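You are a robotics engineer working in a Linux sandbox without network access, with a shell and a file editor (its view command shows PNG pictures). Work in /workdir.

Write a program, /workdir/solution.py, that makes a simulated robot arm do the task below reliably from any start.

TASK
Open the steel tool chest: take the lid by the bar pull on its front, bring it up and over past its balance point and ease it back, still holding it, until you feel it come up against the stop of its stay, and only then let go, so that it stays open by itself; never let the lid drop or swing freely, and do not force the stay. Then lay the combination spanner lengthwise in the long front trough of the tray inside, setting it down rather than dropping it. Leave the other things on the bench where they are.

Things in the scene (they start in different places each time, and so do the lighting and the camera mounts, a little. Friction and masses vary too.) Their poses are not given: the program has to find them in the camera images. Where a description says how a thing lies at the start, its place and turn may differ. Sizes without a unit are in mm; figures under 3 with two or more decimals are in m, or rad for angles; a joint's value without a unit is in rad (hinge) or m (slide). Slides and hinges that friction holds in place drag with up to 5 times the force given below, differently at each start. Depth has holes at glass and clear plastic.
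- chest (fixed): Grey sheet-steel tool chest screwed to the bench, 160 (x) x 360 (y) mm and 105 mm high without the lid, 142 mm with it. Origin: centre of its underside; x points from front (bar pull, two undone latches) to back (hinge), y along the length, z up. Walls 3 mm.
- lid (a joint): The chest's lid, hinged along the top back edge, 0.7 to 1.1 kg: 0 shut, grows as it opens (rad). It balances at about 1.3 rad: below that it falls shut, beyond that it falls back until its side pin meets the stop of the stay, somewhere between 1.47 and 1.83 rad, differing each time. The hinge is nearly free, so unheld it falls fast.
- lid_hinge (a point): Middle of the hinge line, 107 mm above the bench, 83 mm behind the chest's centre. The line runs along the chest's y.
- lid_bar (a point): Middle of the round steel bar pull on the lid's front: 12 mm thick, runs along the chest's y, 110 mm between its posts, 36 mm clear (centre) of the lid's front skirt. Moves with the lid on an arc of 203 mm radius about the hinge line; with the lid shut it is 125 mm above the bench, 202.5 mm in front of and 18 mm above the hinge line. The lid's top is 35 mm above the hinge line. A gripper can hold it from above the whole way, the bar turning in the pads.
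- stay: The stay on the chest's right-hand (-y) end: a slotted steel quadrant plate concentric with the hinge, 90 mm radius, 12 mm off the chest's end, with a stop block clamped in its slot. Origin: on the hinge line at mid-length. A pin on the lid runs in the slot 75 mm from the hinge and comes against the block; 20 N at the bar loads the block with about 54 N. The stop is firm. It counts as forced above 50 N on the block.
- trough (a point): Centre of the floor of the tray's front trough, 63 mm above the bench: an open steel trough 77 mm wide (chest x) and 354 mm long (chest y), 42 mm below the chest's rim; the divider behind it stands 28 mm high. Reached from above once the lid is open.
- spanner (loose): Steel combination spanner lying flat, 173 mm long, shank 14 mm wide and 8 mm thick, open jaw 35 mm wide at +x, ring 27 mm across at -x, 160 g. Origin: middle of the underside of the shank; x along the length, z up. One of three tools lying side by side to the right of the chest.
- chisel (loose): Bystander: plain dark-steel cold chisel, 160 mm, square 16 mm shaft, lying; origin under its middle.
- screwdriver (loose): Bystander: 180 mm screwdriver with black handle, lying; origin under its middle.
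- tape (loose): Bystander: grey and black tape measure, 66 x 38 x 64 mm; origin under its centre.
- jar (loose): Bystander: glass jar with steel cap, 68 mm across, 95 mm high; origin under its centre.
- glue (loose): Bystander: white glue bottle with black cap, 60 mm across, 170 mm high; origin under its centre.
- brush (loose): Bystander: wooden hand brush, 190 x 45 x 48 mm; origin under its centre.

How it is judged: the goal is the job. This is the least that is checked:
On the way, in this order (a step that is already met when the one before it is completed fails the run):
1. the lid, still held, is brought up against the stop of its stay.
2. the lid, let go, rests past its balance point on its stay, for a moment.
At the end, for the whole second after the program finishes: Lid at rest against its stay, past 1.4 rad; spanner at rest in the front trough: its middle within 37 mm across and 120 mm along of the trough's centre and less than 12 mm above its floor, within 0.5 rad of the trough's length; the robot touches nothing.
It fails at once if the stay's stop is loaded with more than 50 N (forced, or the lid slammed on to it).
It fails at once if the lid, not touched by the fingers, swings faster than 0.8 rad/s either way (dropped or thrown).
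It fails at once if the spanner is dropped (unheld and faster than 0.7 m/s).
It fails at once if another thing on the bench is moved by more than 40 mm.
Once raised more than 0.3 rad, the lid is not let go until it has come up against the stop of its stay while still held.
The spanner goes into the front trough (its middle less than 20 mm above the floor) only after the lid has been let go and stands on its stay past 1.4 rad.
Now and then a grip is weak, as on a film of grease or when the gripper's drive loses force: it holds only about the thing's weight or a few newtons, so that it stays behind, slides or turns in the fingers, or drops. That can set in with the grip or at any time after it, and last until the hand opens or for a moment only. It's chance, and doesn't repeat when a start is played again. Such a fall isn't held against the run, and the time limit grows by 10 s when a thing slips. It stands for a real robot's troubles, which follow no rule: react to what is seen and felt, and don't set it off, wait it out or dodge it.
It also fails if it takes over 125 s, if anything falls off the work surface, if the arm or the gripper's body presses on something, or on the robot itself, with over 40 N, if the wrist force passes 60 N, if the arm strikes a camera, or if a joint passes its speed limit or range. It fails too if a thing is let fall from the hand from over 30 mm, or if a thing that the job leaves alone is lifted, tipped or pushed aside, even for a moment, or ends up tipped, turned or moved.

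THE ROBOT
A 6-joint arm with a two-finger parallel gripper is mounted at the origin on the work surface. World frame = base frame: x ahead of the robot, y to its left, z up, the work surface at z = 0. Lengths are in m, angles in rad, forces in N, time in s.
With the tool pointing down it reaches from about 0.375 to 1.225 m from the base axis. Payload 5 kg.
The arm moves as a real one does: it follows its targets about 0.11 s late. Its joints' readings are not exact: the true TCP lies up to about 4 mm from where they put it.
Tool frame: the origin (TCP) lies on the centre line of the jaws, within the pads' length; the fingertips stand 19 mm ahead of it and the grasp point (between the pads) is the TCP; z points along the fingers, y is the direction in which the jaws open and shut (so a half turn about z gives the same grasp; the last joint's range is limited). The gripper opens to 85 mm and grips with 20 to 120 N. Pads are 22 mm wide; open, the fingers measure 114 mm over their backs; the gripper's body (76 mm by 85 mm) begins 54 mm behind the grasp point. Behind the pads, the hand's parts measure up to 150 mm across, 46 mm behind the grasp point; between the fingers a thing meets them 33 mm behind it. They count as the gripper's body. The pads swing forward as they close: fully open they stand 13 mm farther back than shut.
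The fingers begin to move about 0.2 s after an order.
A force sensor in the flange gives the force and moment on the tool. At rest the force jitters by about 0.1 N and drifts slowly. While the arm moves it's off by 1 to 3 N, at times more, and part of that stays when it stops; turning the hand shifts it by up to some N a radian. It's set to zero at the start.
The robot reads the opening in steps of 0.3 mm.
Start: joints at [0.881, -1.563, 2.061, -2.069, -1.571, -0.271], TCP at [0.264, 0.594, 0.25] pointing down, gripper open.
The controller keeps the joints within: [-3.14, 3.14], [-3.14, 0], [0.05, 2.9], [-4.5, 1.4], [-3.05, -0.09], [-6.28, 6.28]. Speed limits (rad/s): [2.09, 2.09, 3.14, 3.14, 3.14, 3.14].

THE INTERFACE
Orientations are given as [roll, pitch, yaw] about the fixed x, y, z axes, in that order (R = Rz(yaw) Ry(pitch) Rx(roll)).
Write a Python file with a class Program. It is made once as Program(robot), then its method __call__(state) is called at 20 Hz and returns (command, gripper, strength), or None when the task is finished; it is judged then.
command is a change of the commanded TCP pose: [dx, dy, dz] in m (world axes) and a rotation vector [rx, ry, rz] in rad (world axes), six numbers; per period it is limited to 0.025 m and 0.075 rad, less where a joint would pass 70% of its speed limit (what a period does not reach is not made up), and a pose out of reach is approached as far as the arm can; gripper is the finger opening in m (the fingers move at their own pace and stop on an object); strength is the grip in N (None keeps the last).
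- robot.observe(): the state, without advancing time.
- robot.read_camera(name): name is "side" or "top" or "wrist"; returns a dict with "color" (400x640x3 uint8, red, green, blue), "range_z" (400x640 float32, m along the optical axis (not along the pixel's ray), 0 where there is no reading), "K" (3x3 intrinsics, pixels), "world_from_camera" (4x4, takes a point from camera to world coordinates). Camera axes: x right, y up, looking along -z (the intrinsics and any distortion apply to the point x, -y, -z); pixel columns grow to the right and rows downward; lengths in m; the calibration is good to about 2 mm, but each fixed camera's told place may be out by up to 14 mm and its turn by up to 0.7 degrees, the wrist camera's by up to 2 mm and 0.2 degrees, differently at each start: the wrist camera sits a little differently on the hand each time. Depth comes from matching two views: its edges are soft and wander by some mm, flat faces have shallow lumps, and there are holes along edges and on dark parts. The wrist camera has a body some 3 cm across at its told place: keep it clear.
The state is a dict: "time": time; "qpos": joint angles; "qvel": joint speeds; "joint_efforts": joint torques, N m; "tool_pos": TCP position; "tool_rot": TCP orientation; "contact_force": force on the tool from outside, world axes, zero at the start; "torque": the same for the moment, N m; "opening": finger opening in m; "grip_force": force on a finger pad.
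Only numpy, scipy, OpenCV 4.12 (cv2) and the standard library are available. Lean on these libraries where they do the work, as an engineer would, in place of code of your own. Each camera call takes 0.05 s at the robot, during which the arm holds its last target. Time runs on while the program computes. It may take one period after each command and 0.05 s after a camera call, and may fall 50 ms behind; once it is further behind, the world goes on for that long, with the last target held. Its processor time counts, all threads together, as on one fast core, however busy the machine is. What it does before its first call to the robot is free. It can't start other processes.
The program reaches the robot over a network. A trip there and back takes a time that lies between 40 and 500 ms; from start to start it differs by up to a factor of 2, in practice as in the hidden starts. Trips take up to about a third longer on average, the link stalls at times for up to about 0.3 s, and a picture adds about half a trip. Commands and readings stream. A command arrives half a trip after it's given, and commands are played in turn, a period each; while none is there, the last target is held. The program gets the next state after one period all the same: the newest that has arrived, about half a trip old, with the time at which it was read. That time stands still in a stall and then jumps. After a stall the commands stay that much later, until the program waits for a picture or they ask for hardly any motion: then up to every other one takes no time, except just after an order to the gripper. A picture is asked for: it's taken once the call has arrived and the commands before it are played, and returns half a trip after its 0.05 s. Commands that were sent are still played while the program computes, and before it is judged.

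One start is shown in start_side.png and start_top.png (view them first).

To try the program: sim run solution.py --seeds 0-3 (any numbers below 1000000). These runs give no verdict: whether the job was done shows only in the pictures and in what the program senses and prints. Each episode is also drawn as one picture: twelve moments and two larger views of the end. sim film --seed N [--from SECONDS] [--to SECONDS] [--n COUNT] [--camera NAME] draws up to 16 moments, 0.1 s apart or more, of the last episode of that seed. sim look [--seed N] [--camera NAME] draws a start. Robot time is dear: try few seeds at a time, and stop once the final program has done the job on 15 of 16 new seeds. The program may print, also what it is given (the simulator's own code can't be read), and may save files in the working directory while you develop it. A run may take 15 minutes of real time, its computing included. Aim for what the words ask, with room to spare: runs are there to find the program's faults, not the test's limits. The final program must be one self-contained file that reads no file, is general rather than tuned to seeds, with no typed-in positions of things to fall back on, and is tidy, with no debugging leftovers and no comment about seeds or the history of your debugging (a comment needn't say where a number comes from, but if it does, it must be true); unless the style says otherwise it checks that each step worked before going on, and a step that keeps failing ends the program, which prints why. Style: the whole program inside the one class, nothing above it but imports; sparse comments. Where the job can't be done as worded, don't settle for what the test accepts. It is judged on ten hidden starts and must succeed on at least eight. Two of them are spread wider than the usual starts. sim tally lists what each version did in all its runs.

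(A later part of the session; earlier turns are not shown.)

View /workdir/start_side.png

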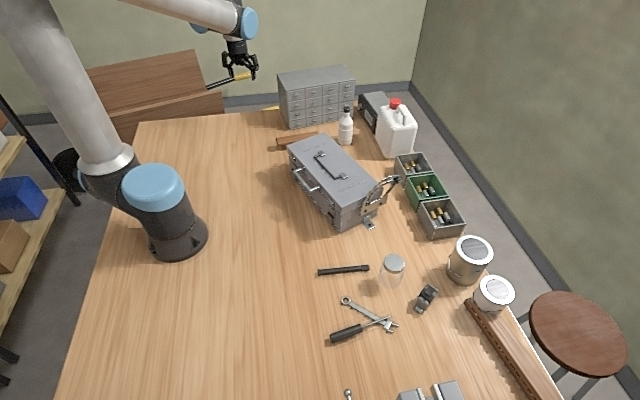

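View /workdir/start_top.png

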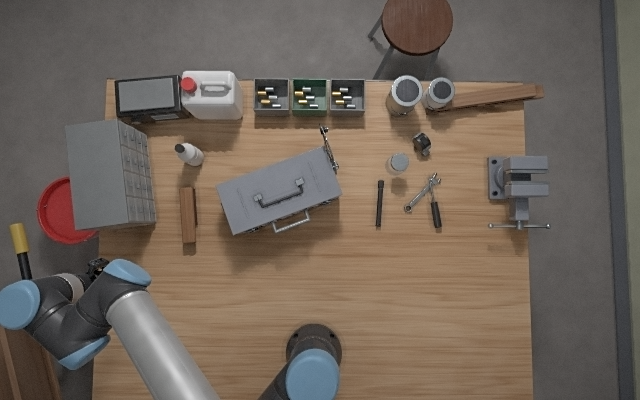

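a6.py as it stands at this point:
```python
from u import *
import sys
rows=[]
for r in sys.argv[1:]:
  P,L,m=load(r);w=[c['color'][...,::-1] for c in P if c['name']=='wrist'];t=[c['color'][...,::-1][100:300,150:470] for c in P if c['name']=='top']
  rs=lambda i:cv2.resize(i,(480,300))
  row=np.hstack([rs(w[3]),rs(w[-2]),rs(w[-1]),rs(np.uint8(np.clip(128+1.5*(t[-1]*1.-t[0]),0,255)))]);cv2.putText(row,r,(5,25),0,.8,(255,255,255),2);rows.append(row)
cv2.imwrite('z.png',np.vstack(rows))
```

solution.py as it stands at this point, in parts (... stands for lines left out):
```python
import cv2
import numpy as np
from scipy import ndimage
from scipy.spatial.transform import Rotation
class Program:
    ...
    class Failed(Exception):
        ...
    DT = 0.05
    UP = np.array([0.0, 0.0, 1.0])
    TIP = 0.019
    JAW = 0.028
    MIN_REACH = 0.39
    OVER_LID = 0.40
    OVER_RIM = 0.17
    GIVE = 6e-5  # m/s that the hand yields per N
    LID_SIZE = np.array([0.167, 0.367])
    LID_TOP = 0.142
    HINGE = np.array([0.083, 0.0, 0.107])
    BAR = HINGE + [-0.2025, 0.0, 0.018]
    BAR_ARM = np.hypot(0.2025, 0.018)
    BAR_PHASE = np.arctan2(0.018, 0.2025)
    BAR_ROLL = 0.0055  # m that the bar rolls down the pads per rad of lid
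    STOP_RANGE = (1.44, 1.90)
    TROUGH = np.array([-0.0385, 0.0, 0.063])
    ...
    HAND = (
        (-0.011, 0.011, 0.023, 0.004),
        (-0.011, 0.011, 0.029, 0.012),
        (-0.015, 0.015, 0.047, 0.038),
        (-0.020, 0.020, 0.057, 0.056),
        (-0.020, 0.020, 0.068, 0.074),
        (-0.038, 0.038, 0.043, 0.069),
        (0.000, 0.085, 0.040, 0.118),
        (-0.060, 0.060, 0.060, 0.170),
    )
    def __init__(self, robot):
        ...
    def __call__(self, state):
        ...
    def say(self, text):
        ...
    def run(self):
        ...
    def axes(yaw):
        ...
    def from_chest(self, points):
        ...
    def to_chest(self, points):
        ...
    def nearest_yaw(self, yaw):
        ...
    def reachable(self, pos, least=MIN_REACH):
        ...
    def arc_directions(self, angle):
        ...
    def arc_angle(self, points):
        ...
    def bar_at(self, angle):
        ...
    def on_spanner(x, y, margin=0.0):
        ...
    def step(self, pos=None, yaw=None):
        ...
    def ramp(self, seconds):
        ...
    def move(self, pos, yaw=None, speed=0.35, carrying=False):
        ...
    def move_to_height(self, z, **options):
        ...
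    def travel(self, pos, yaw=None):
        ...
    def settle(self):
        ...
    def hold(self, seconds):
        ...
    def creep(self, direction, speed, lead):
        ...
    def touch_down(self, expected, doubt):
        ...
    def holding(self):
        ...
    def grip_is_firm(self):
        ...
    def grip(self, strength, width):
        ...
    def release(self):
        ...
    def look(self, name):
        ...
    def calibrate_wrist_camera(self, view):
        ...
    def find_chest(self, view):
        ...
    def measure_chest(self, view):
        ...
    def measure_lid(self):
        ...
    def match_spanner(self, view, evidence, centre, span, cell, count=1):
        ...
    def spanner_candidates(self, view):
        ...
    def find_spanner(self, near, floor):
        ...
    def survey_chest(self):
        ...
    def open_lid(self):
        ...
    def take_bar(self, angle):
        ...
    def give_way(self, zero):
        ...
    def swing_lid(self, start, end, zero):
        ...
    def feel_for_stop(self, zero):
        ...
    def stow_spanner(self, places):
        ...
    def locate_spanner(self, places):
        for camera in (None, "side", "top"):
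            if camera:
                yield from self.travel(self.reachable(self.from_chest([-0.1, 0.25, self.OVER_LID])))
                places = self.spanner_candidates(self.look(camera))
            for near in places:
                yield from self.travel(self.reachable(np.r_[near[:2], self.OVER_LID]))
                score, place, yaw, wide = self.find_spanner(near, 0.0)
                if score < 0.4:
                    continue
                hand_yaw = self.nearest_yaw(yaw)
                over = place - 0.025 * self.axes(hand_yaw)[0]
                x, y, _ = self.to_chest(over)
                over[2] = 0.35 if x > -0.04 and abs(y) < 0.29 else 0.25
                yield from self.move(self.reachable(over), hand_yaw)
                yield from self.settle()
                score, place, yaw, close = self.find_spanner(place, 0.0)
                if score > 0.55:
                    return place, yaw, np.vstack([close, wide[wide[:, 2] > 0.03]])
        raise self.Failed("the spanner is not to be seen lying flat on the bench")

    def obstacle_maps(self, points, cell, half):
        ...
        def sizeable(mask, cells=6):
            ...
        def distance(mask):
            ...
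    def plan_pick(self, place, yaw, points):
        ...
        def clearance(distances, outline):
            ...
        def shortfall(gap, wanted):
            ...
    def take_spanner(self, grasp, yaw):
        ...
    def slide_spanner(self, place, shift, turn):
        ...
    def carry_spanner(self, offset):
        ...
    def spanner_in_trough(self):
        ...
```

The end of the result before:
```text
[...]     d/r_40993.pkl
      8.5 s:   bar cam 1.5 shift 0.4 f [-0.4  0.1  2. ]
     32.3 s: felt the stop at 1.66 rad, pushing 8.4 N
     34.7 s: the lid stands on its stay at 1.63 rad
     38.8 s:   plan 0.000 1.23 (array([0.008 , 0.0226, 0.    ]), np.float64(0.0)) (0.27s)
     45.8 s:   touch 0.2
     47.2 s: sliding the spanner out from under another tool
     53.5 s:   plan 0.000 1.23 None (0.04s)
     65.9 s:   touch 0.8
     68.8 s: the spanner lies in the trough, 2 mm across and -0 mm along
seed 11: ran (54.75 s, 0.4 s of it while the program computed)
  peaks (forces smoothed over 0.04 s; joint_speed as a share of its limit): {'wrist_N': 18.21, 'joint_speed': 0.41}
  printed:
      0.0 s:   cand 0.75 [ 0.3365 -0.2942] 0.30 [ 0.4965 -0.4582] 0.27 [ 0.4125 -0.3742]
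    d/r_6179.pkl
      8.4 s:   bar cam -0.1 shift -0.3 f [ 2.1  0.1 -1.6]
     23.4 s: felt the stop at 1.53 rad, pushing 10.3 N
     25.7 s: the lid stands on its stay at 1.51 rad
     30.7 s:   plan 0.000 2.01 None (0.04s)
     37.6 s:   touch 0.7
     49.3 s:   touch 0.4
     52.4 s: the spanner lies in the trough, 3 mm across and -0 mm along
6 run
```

```bash
cd /workdir; python3 a6.py 37163 94211 35356 19011 40993 6179; rm -f L.txt; for s in $(seq 30 93); do echo $s $(sim look --seed $s --camera top | cut -d' ' -f2) >> L.txt; done; python3 -c "
import cv2,numpy as np
I=[]
for l in open('L.txt'):
  s,f=l.split();i=cv2.resize(cv2.imread(f)[125:285,320:490],None,fx=1.4,fy=1.4,interpolation=cv2.INTER_CUBIC);cv2.putText(i,s,(5,215),0,0.7,(255,255,255),2);I.append(i)
cv2.imwrite('z1.png',np.vstack([np.hstack(I[k:k+8]) for k in range(0,64,8)]))"
```

View /workdir/z.png

View /workdir/z1.png

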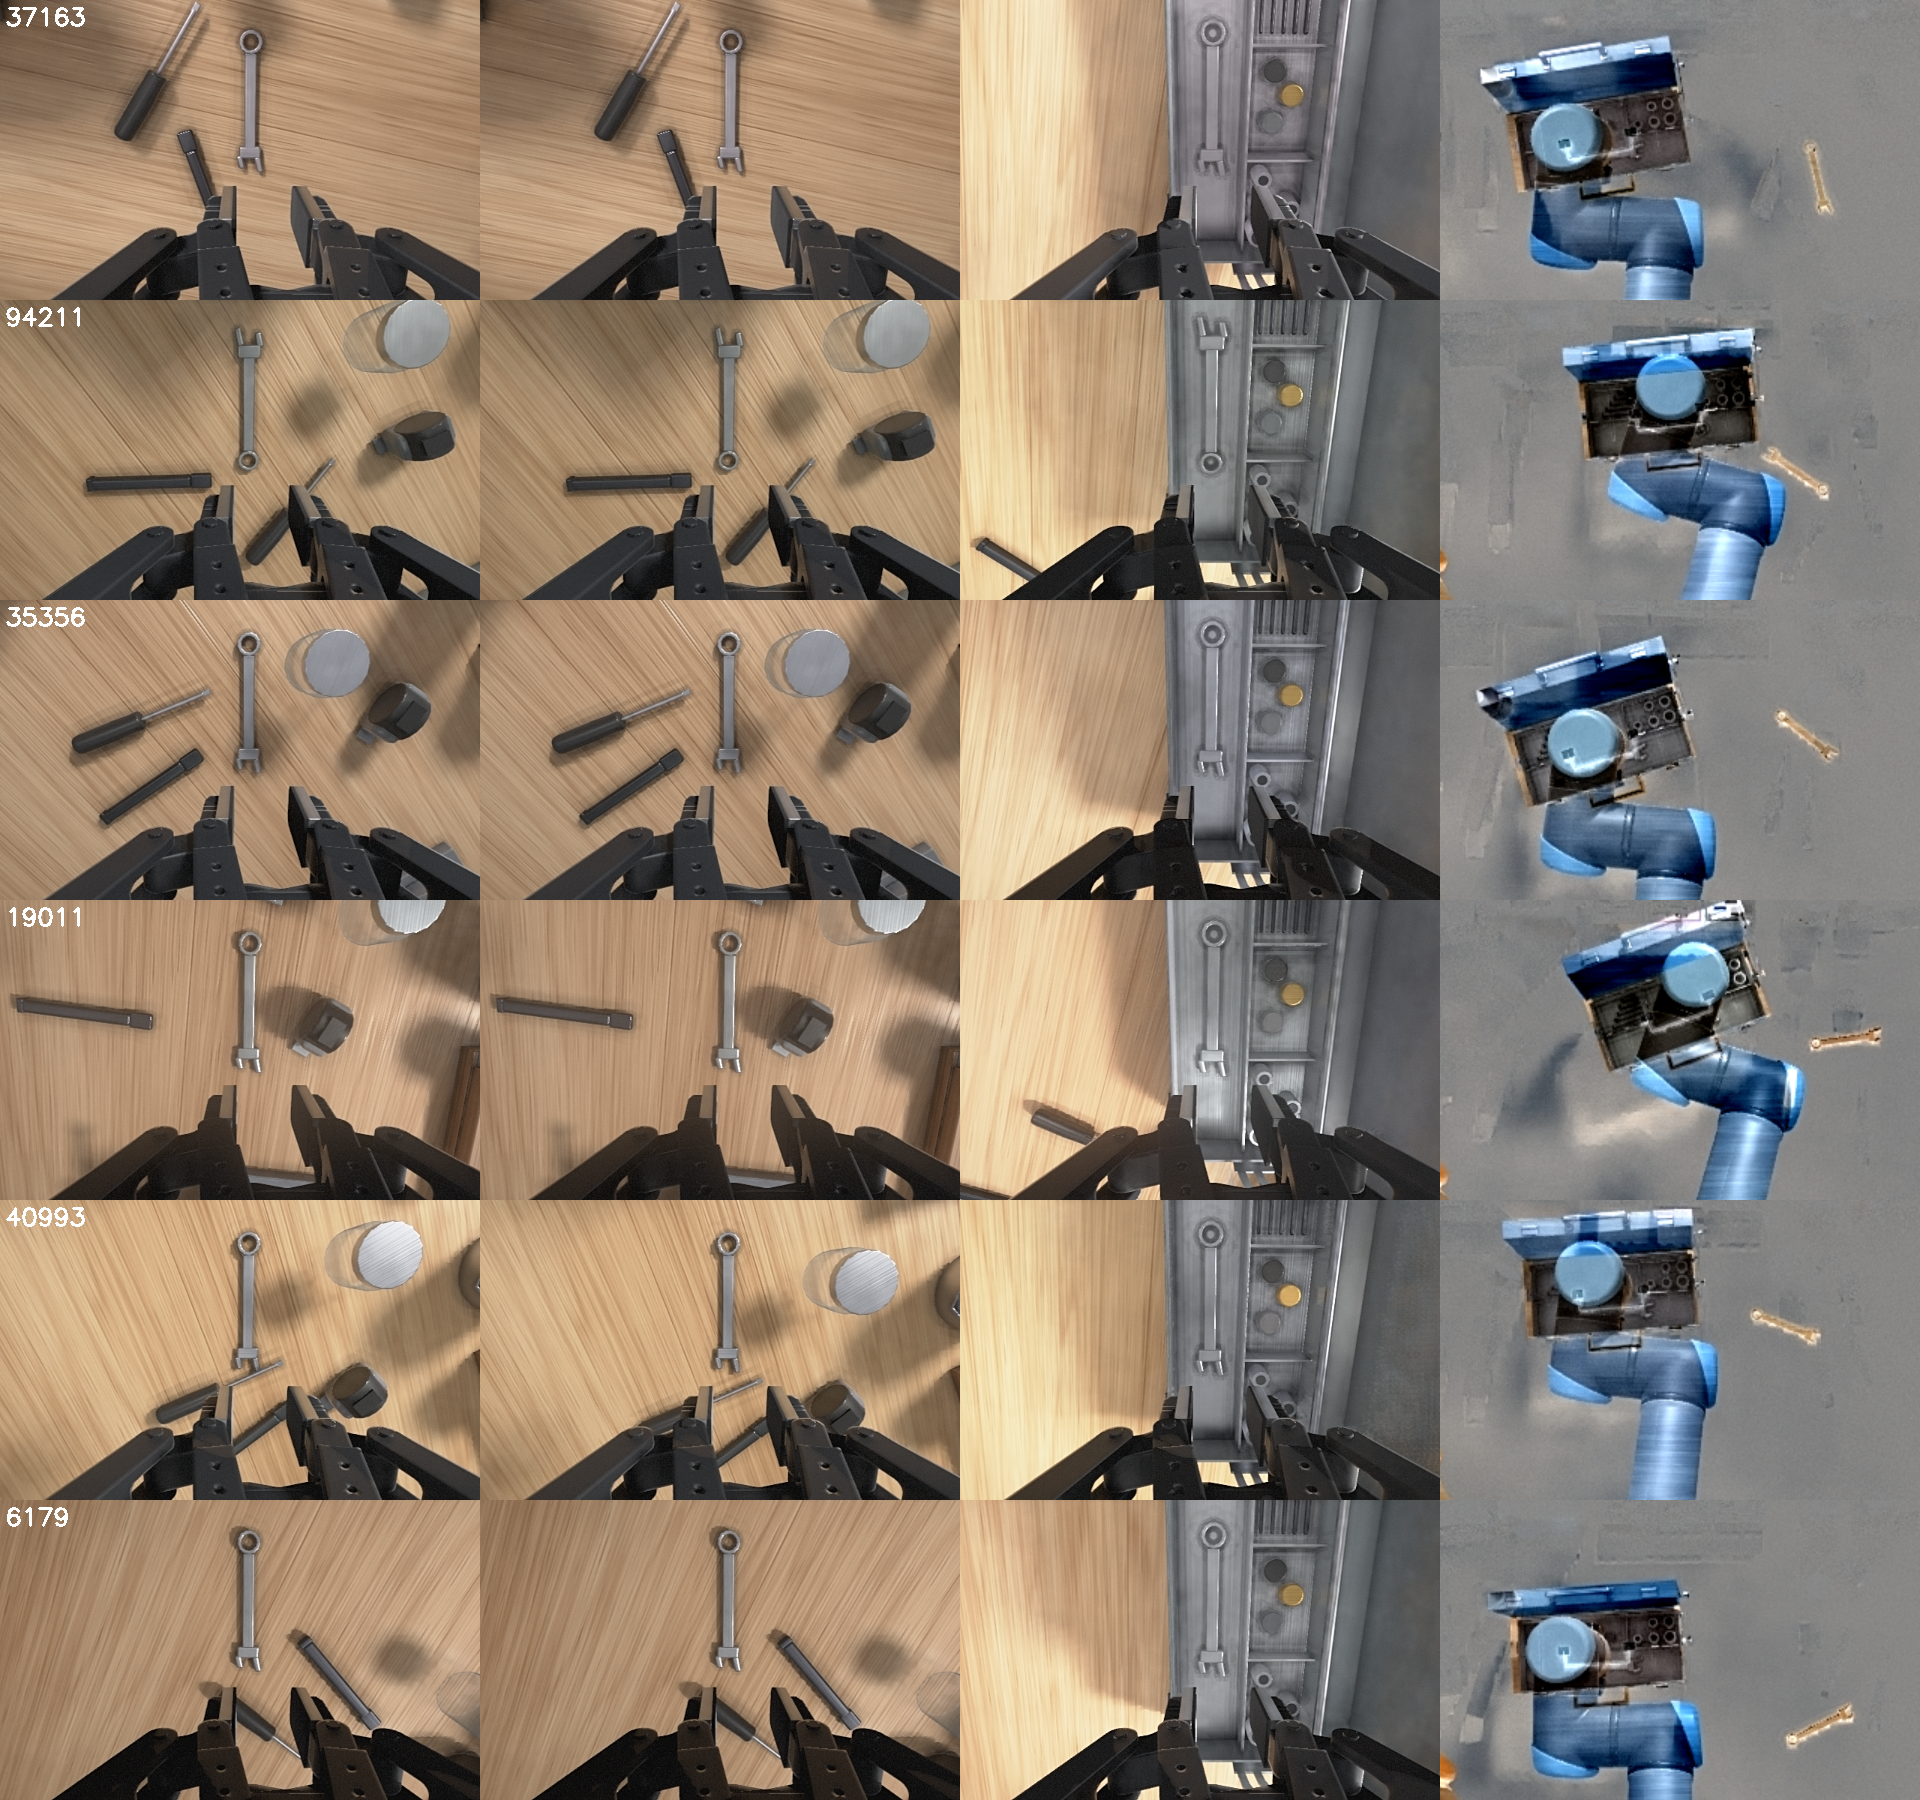

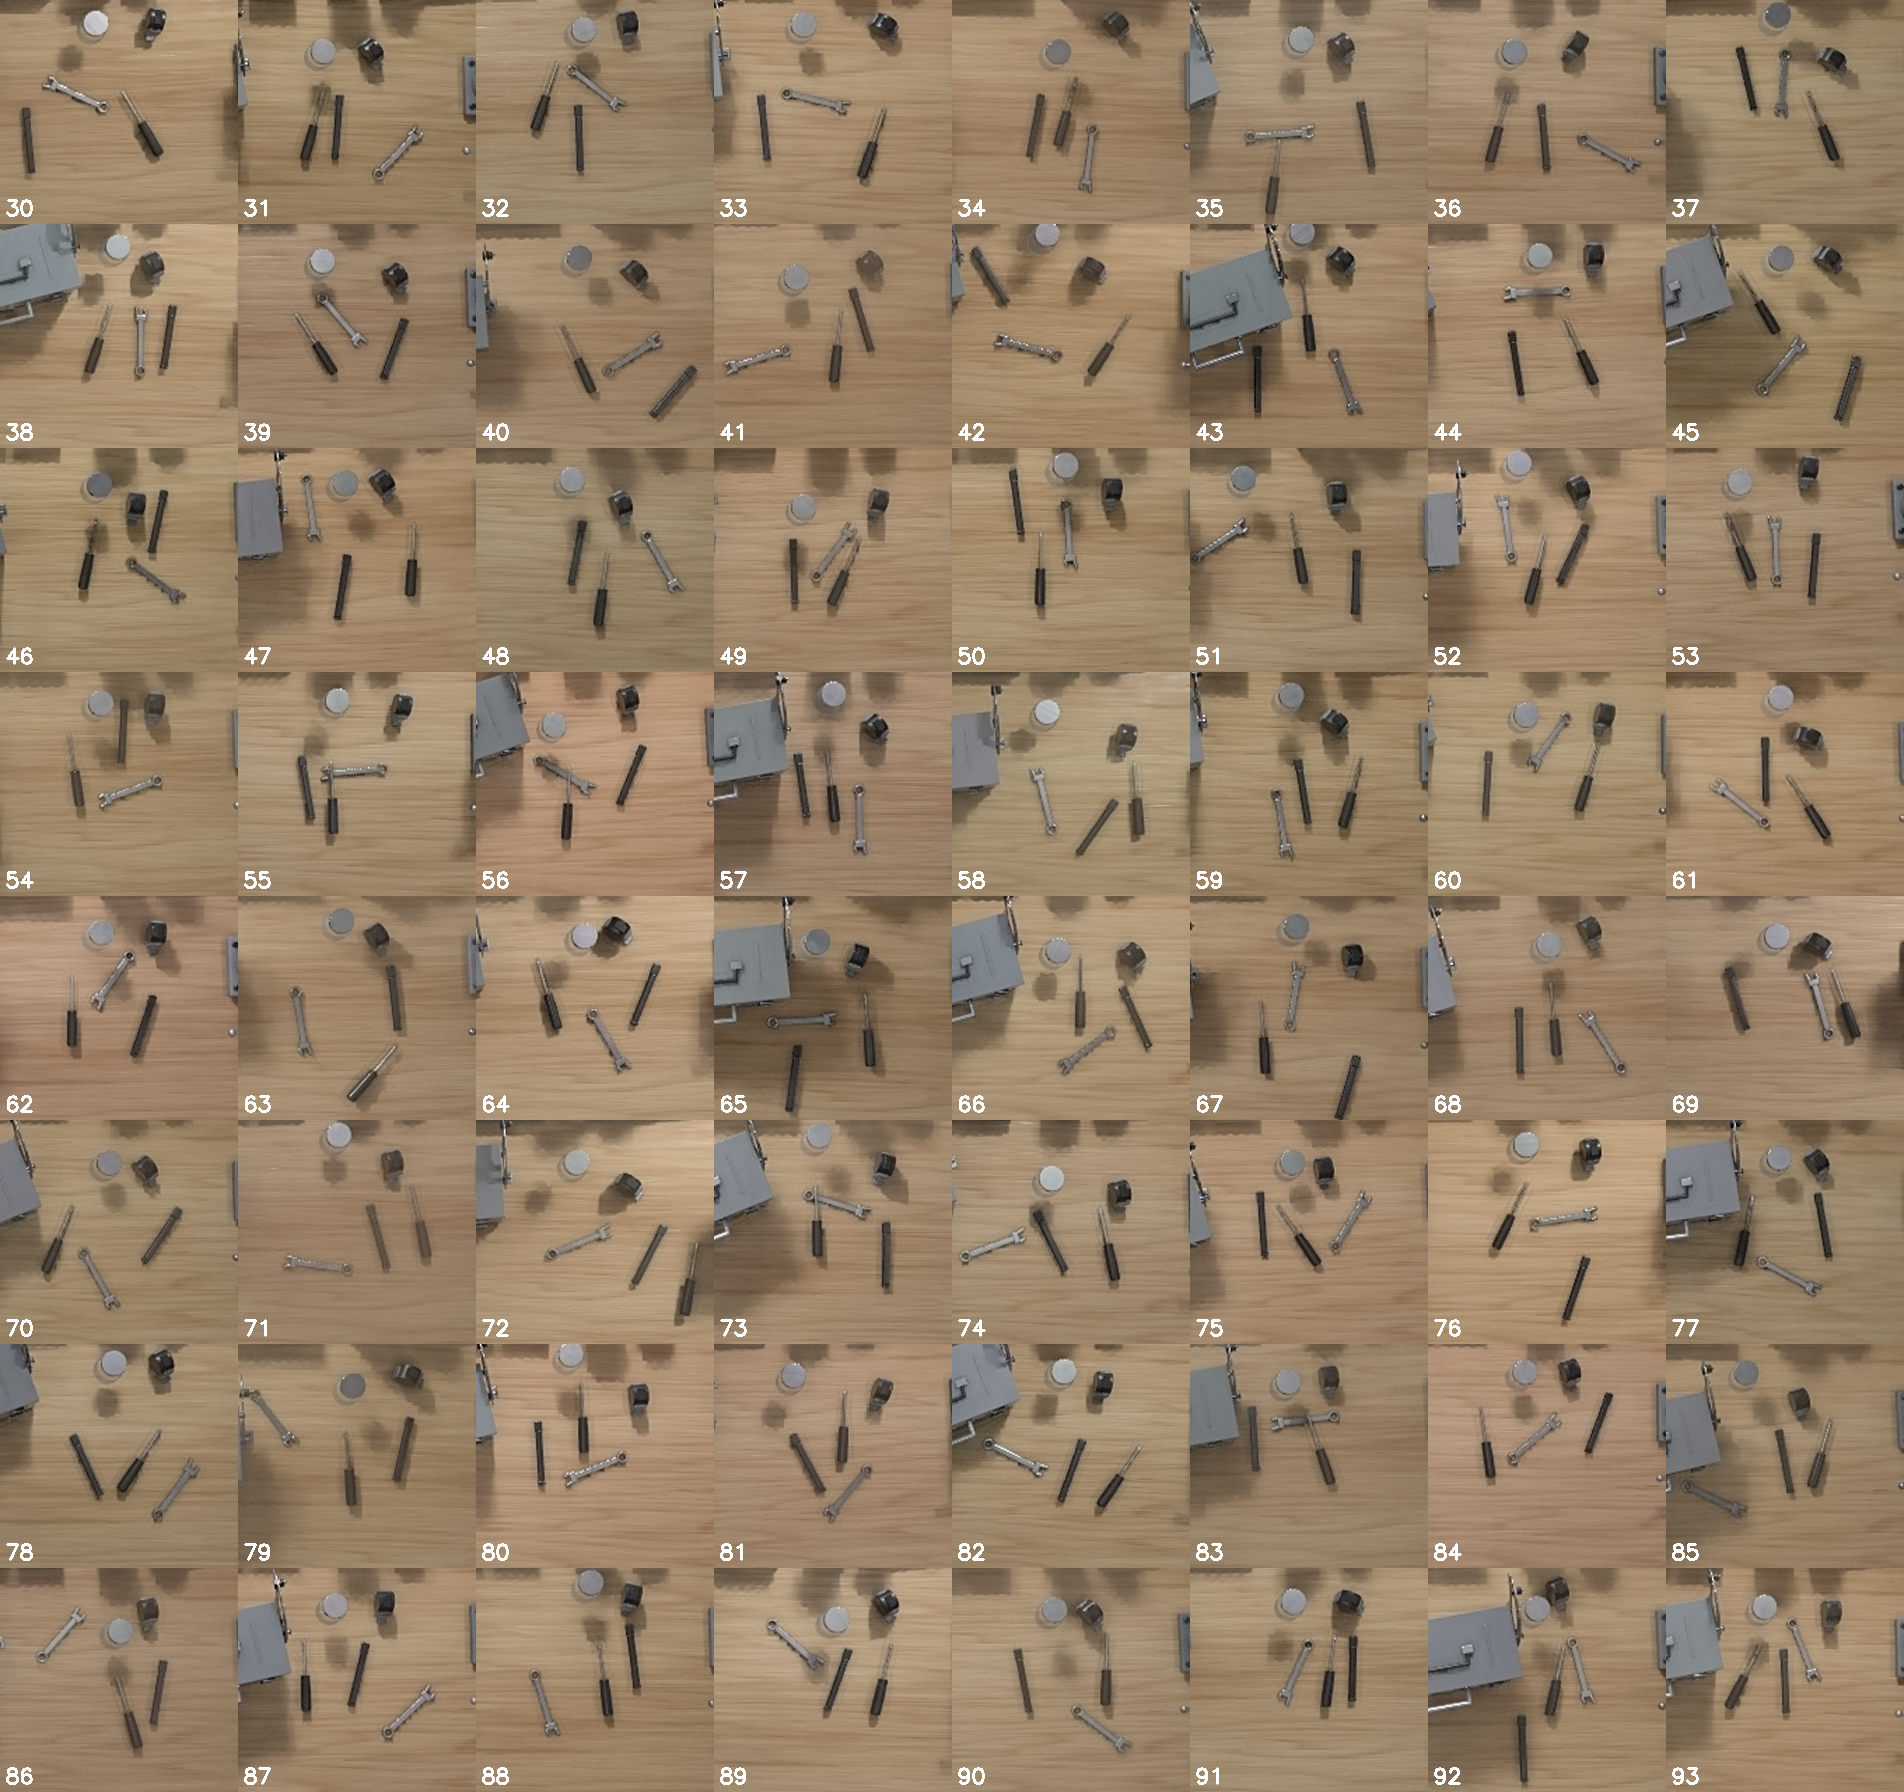

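```bash
cd /workdir; sed -i 's/abs(y) < 0.29 else 0.25/abs(y) < 0.29 else 0.28/' solution.py; cat solution.py dbg.py > dev.py; sim run dev.py --seeds 47,79,56,73,83 | grep -v -e drawn -e cand | tee o.txt; python3 a6.py $(grep -o 'r_[0-9]*' o.txt | cut -c3-)
```

View /workdir/z.png

```text
seed 47: ran (79.65 s, 0.34 s of it while the program computed)
  peaks (forces smoothed over 0.04 s; joint_speed as a share of its limit): {'wrist_N': 23.72, 'joint_speed': 0.37}
  printed:
    d/r_40217.pkl
     10.2 s:   bar cam 0.7 shift -0.6 f [-1.8 -0.3  1.8]
     46.3 s: felt the stop at 1.82 rad, pushing 10.5 N
     49.0 s: the lid stands on its stay at 1.80 rad
     51.1 s:   fit 0.83 [ 0.617  -0.1867 -0.0027] 3.25 (0.08s)
     54.3 s:   fit 0.81 [ 0.6171 -0.1903 -0.0028] 3.26 (0.08s)
     54.3 s:   plan 0.032 0.12 None (0.06s)
     60.4 s:   touch 2.1
     74.1 s:   touch -0.1
     77.1 s:   fit 0.86 [0.5319 0.0816 0.0604] 4.80 (0.07s)
     77.1 s: the spanner lies in the trough, 3 mm across and 2 mm along
seed 79: ran (57.14 s, 0.38 s of it while the program computed)
  peaks (forces smoothed over 0.04 s; joint_speed as a share of its limit): {'wrist_N': 11.96, 'joint_speed': 0.37}
  printed:
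    d/r_21270.pkl
      8.7 s:   bar cam 0.6 shift 0.5 f [0.5 0.7 1.8]
     22.2 s: felt the stop at 1.51 rad, pushing 10.5 N
     24.6 s: the lid stands on its stay at 1.49 rad
     26.7 s:   fit 0.77 [ 0.6077 -0.0884 -0.0022] 3.80 (0.08s)
     29.1 s:   fit 0.80 [ 0.6075 -0.0881 -0.0022] 3.80 (0.08s)
     29.1 s:   plan 0.040 -2.48 None (0.06s)
     39.7 s:   touch 1.5
     51.5 s:   touch 0.4
     54.7 s:   fit 0.80 [0.4812 0.1701 0.0607] 4.76 (0.07s)
     54.7 s: the spanner lies in the trough, 1 mm across and 3 mm along
seed 56: ran (76.98 s, 0.85 s of it while the program computed)
  peaks (forces smoothed over 0.04 s; joint_speed as a share of its limit): {'wrist_N': 22.67, 'joint_speed': 0.35}
  printed:
    d/r_34794.pkl
      9.3 s:   bar cam -0.2 shift -0.9 f [ 3.4 -1.5 -3.5]
     33.9 s: felt the stop at 1.67 rad, pushing 9.4 N
     36.2 s: the lid stands on its stay at 1.65 rad
     38.4 s:   fit 0.78 [ 0.5153 -0.2365 -0.001 ] 4.16 (0.07s)
     40.4 s:   fit 0.78 [ 0.5172 -0.2387 -0.0013] 4.15 (0.07s)
     40.4 s:   plan -0.024 1.01 (array([-0.0536,  0.1006,  0.    ]), np.float64(0.684)) (0.35s)
     47.2 s:   touch 0.6
     48.7 s: sliding the spanner out from under another tool
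     56.8 s:   fit 0.79 [ 0.4634 -0.1342 -0.0015] 4.83 (0.08s)
     58.3 s:   fit 0.77 [ 0.4646 -0.1366 -0.0013] 4.85 (0.07s)
     58.3 s:   plan 0.000 1.70 None (0.05s)
     71.9 s:   touch 0.3
     74.8 s:   fit 0.81 [0.5748 0.0436 0.0618] 5.01 (0.07s)
     74.8 s: the spanner lies in the trough, 3 mm across and -1 mm along
seed 73: ran (71.08 s, 0.9 s of it while the program computed)
  peaks (forces smoothed over 0.04 s; joint_speed as a share of its limit): {'wrist_N': 10.89, 'joint_speed': 0.37}
  printed:
    d/r_2239.pkl
      8.8 s:   bar cam 0.8 shift 0.0 f [-1.2  1.3  2.8]
     25.5 s: felt the stop at 1.55 rad, pushing 10.1 N
     28.0 s: the lid stands on its stay at 1.53 rad
     30.5 s:   fit 0.75 [ 0.5671 -0.2943 -0.0004] 4.41 (0.08s)
     32.5 s:   fit 0.74 [ 0.5692 -0.2942 -0.0005] 4.42 (0.10s)
     32.5 s:   plan 0.000 1.28 (array([0.0584, 0.0139, 0.    ]), np.float64(0.0)) (0.36s)
     41.7 s:   touch -0.2
     43.3 s: sliding the spanner out from under another tool
     49.4 s:   fit 0.82 [ 0.6254 -0.2803 -0.0004] 4.42 (0.07s)
     51.0 s:   fit 0.82 [ 0.6258 -0.283  -0.0005] 4.42 (0.08s)
     51.0 s:   plan 0.000 1.28 None (0.05s)
     65.6 s:   touch 0.2
     68.6 s:   fit 0.78 [0.5365 0.06   0.0625] 5.11 (0.07s)
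     68.6 s: the spanner lies in the trough, 2 mm across and 1 mm along
seed 83: ran (77.4 s, 0.81 s of it while the program computed)
  peaks (forces smoothed over 0.04 s; joint_speed as a share of its limit): {'wrist_N': 12.91, 'joint_speed': 0.34}
  printed:
    d/r_22055.pkl
      9.4 s:   bar cam 1.1 shift -0.5 f [ 3.1 -0.  -1.9]
     29.2 s: felt the stop at 1.60 rad, pushing 9.8 N
     31.6 s: the lid stands on its stay at 1.58 rad
     34.1 s:   fit 0.79 [ 0.5765 -0.2902 -0.0006] 1.68 (0.07s)
     35.8 s:   fit 0.81 [ 0.5767 -0.2926 -0.0004] 1.68 (0.07s)
     35.8 s:   plan -0.040 1.68 (array([ 0.013 , -0.1193,  0.    ]), np.float64(0.0)) (0.32s)
     45.2 s:   touch -0.3
     46.9 s: sliding the spanner out from under another tool
     55.3 s:   fit 0.82 [ 0.5912 -0.4117 -0.0001] 1.68 (0.07s)
     56.9 s:   fit 0.83 [ 0.5905 -0.4118 -0.0003] 1.68 (0.07s)
     56.9 s:   plan 0.000 1.68 None (0.04s)
     71.8 s:   touch 0.0
     75.0 s:   fit 0.85 [0.5407 0.0691 0.0626] 1.72 (0.07s)
     75.0 s: the spanner lies in the trough, 3 mm across and -0 mm along
5 run
```

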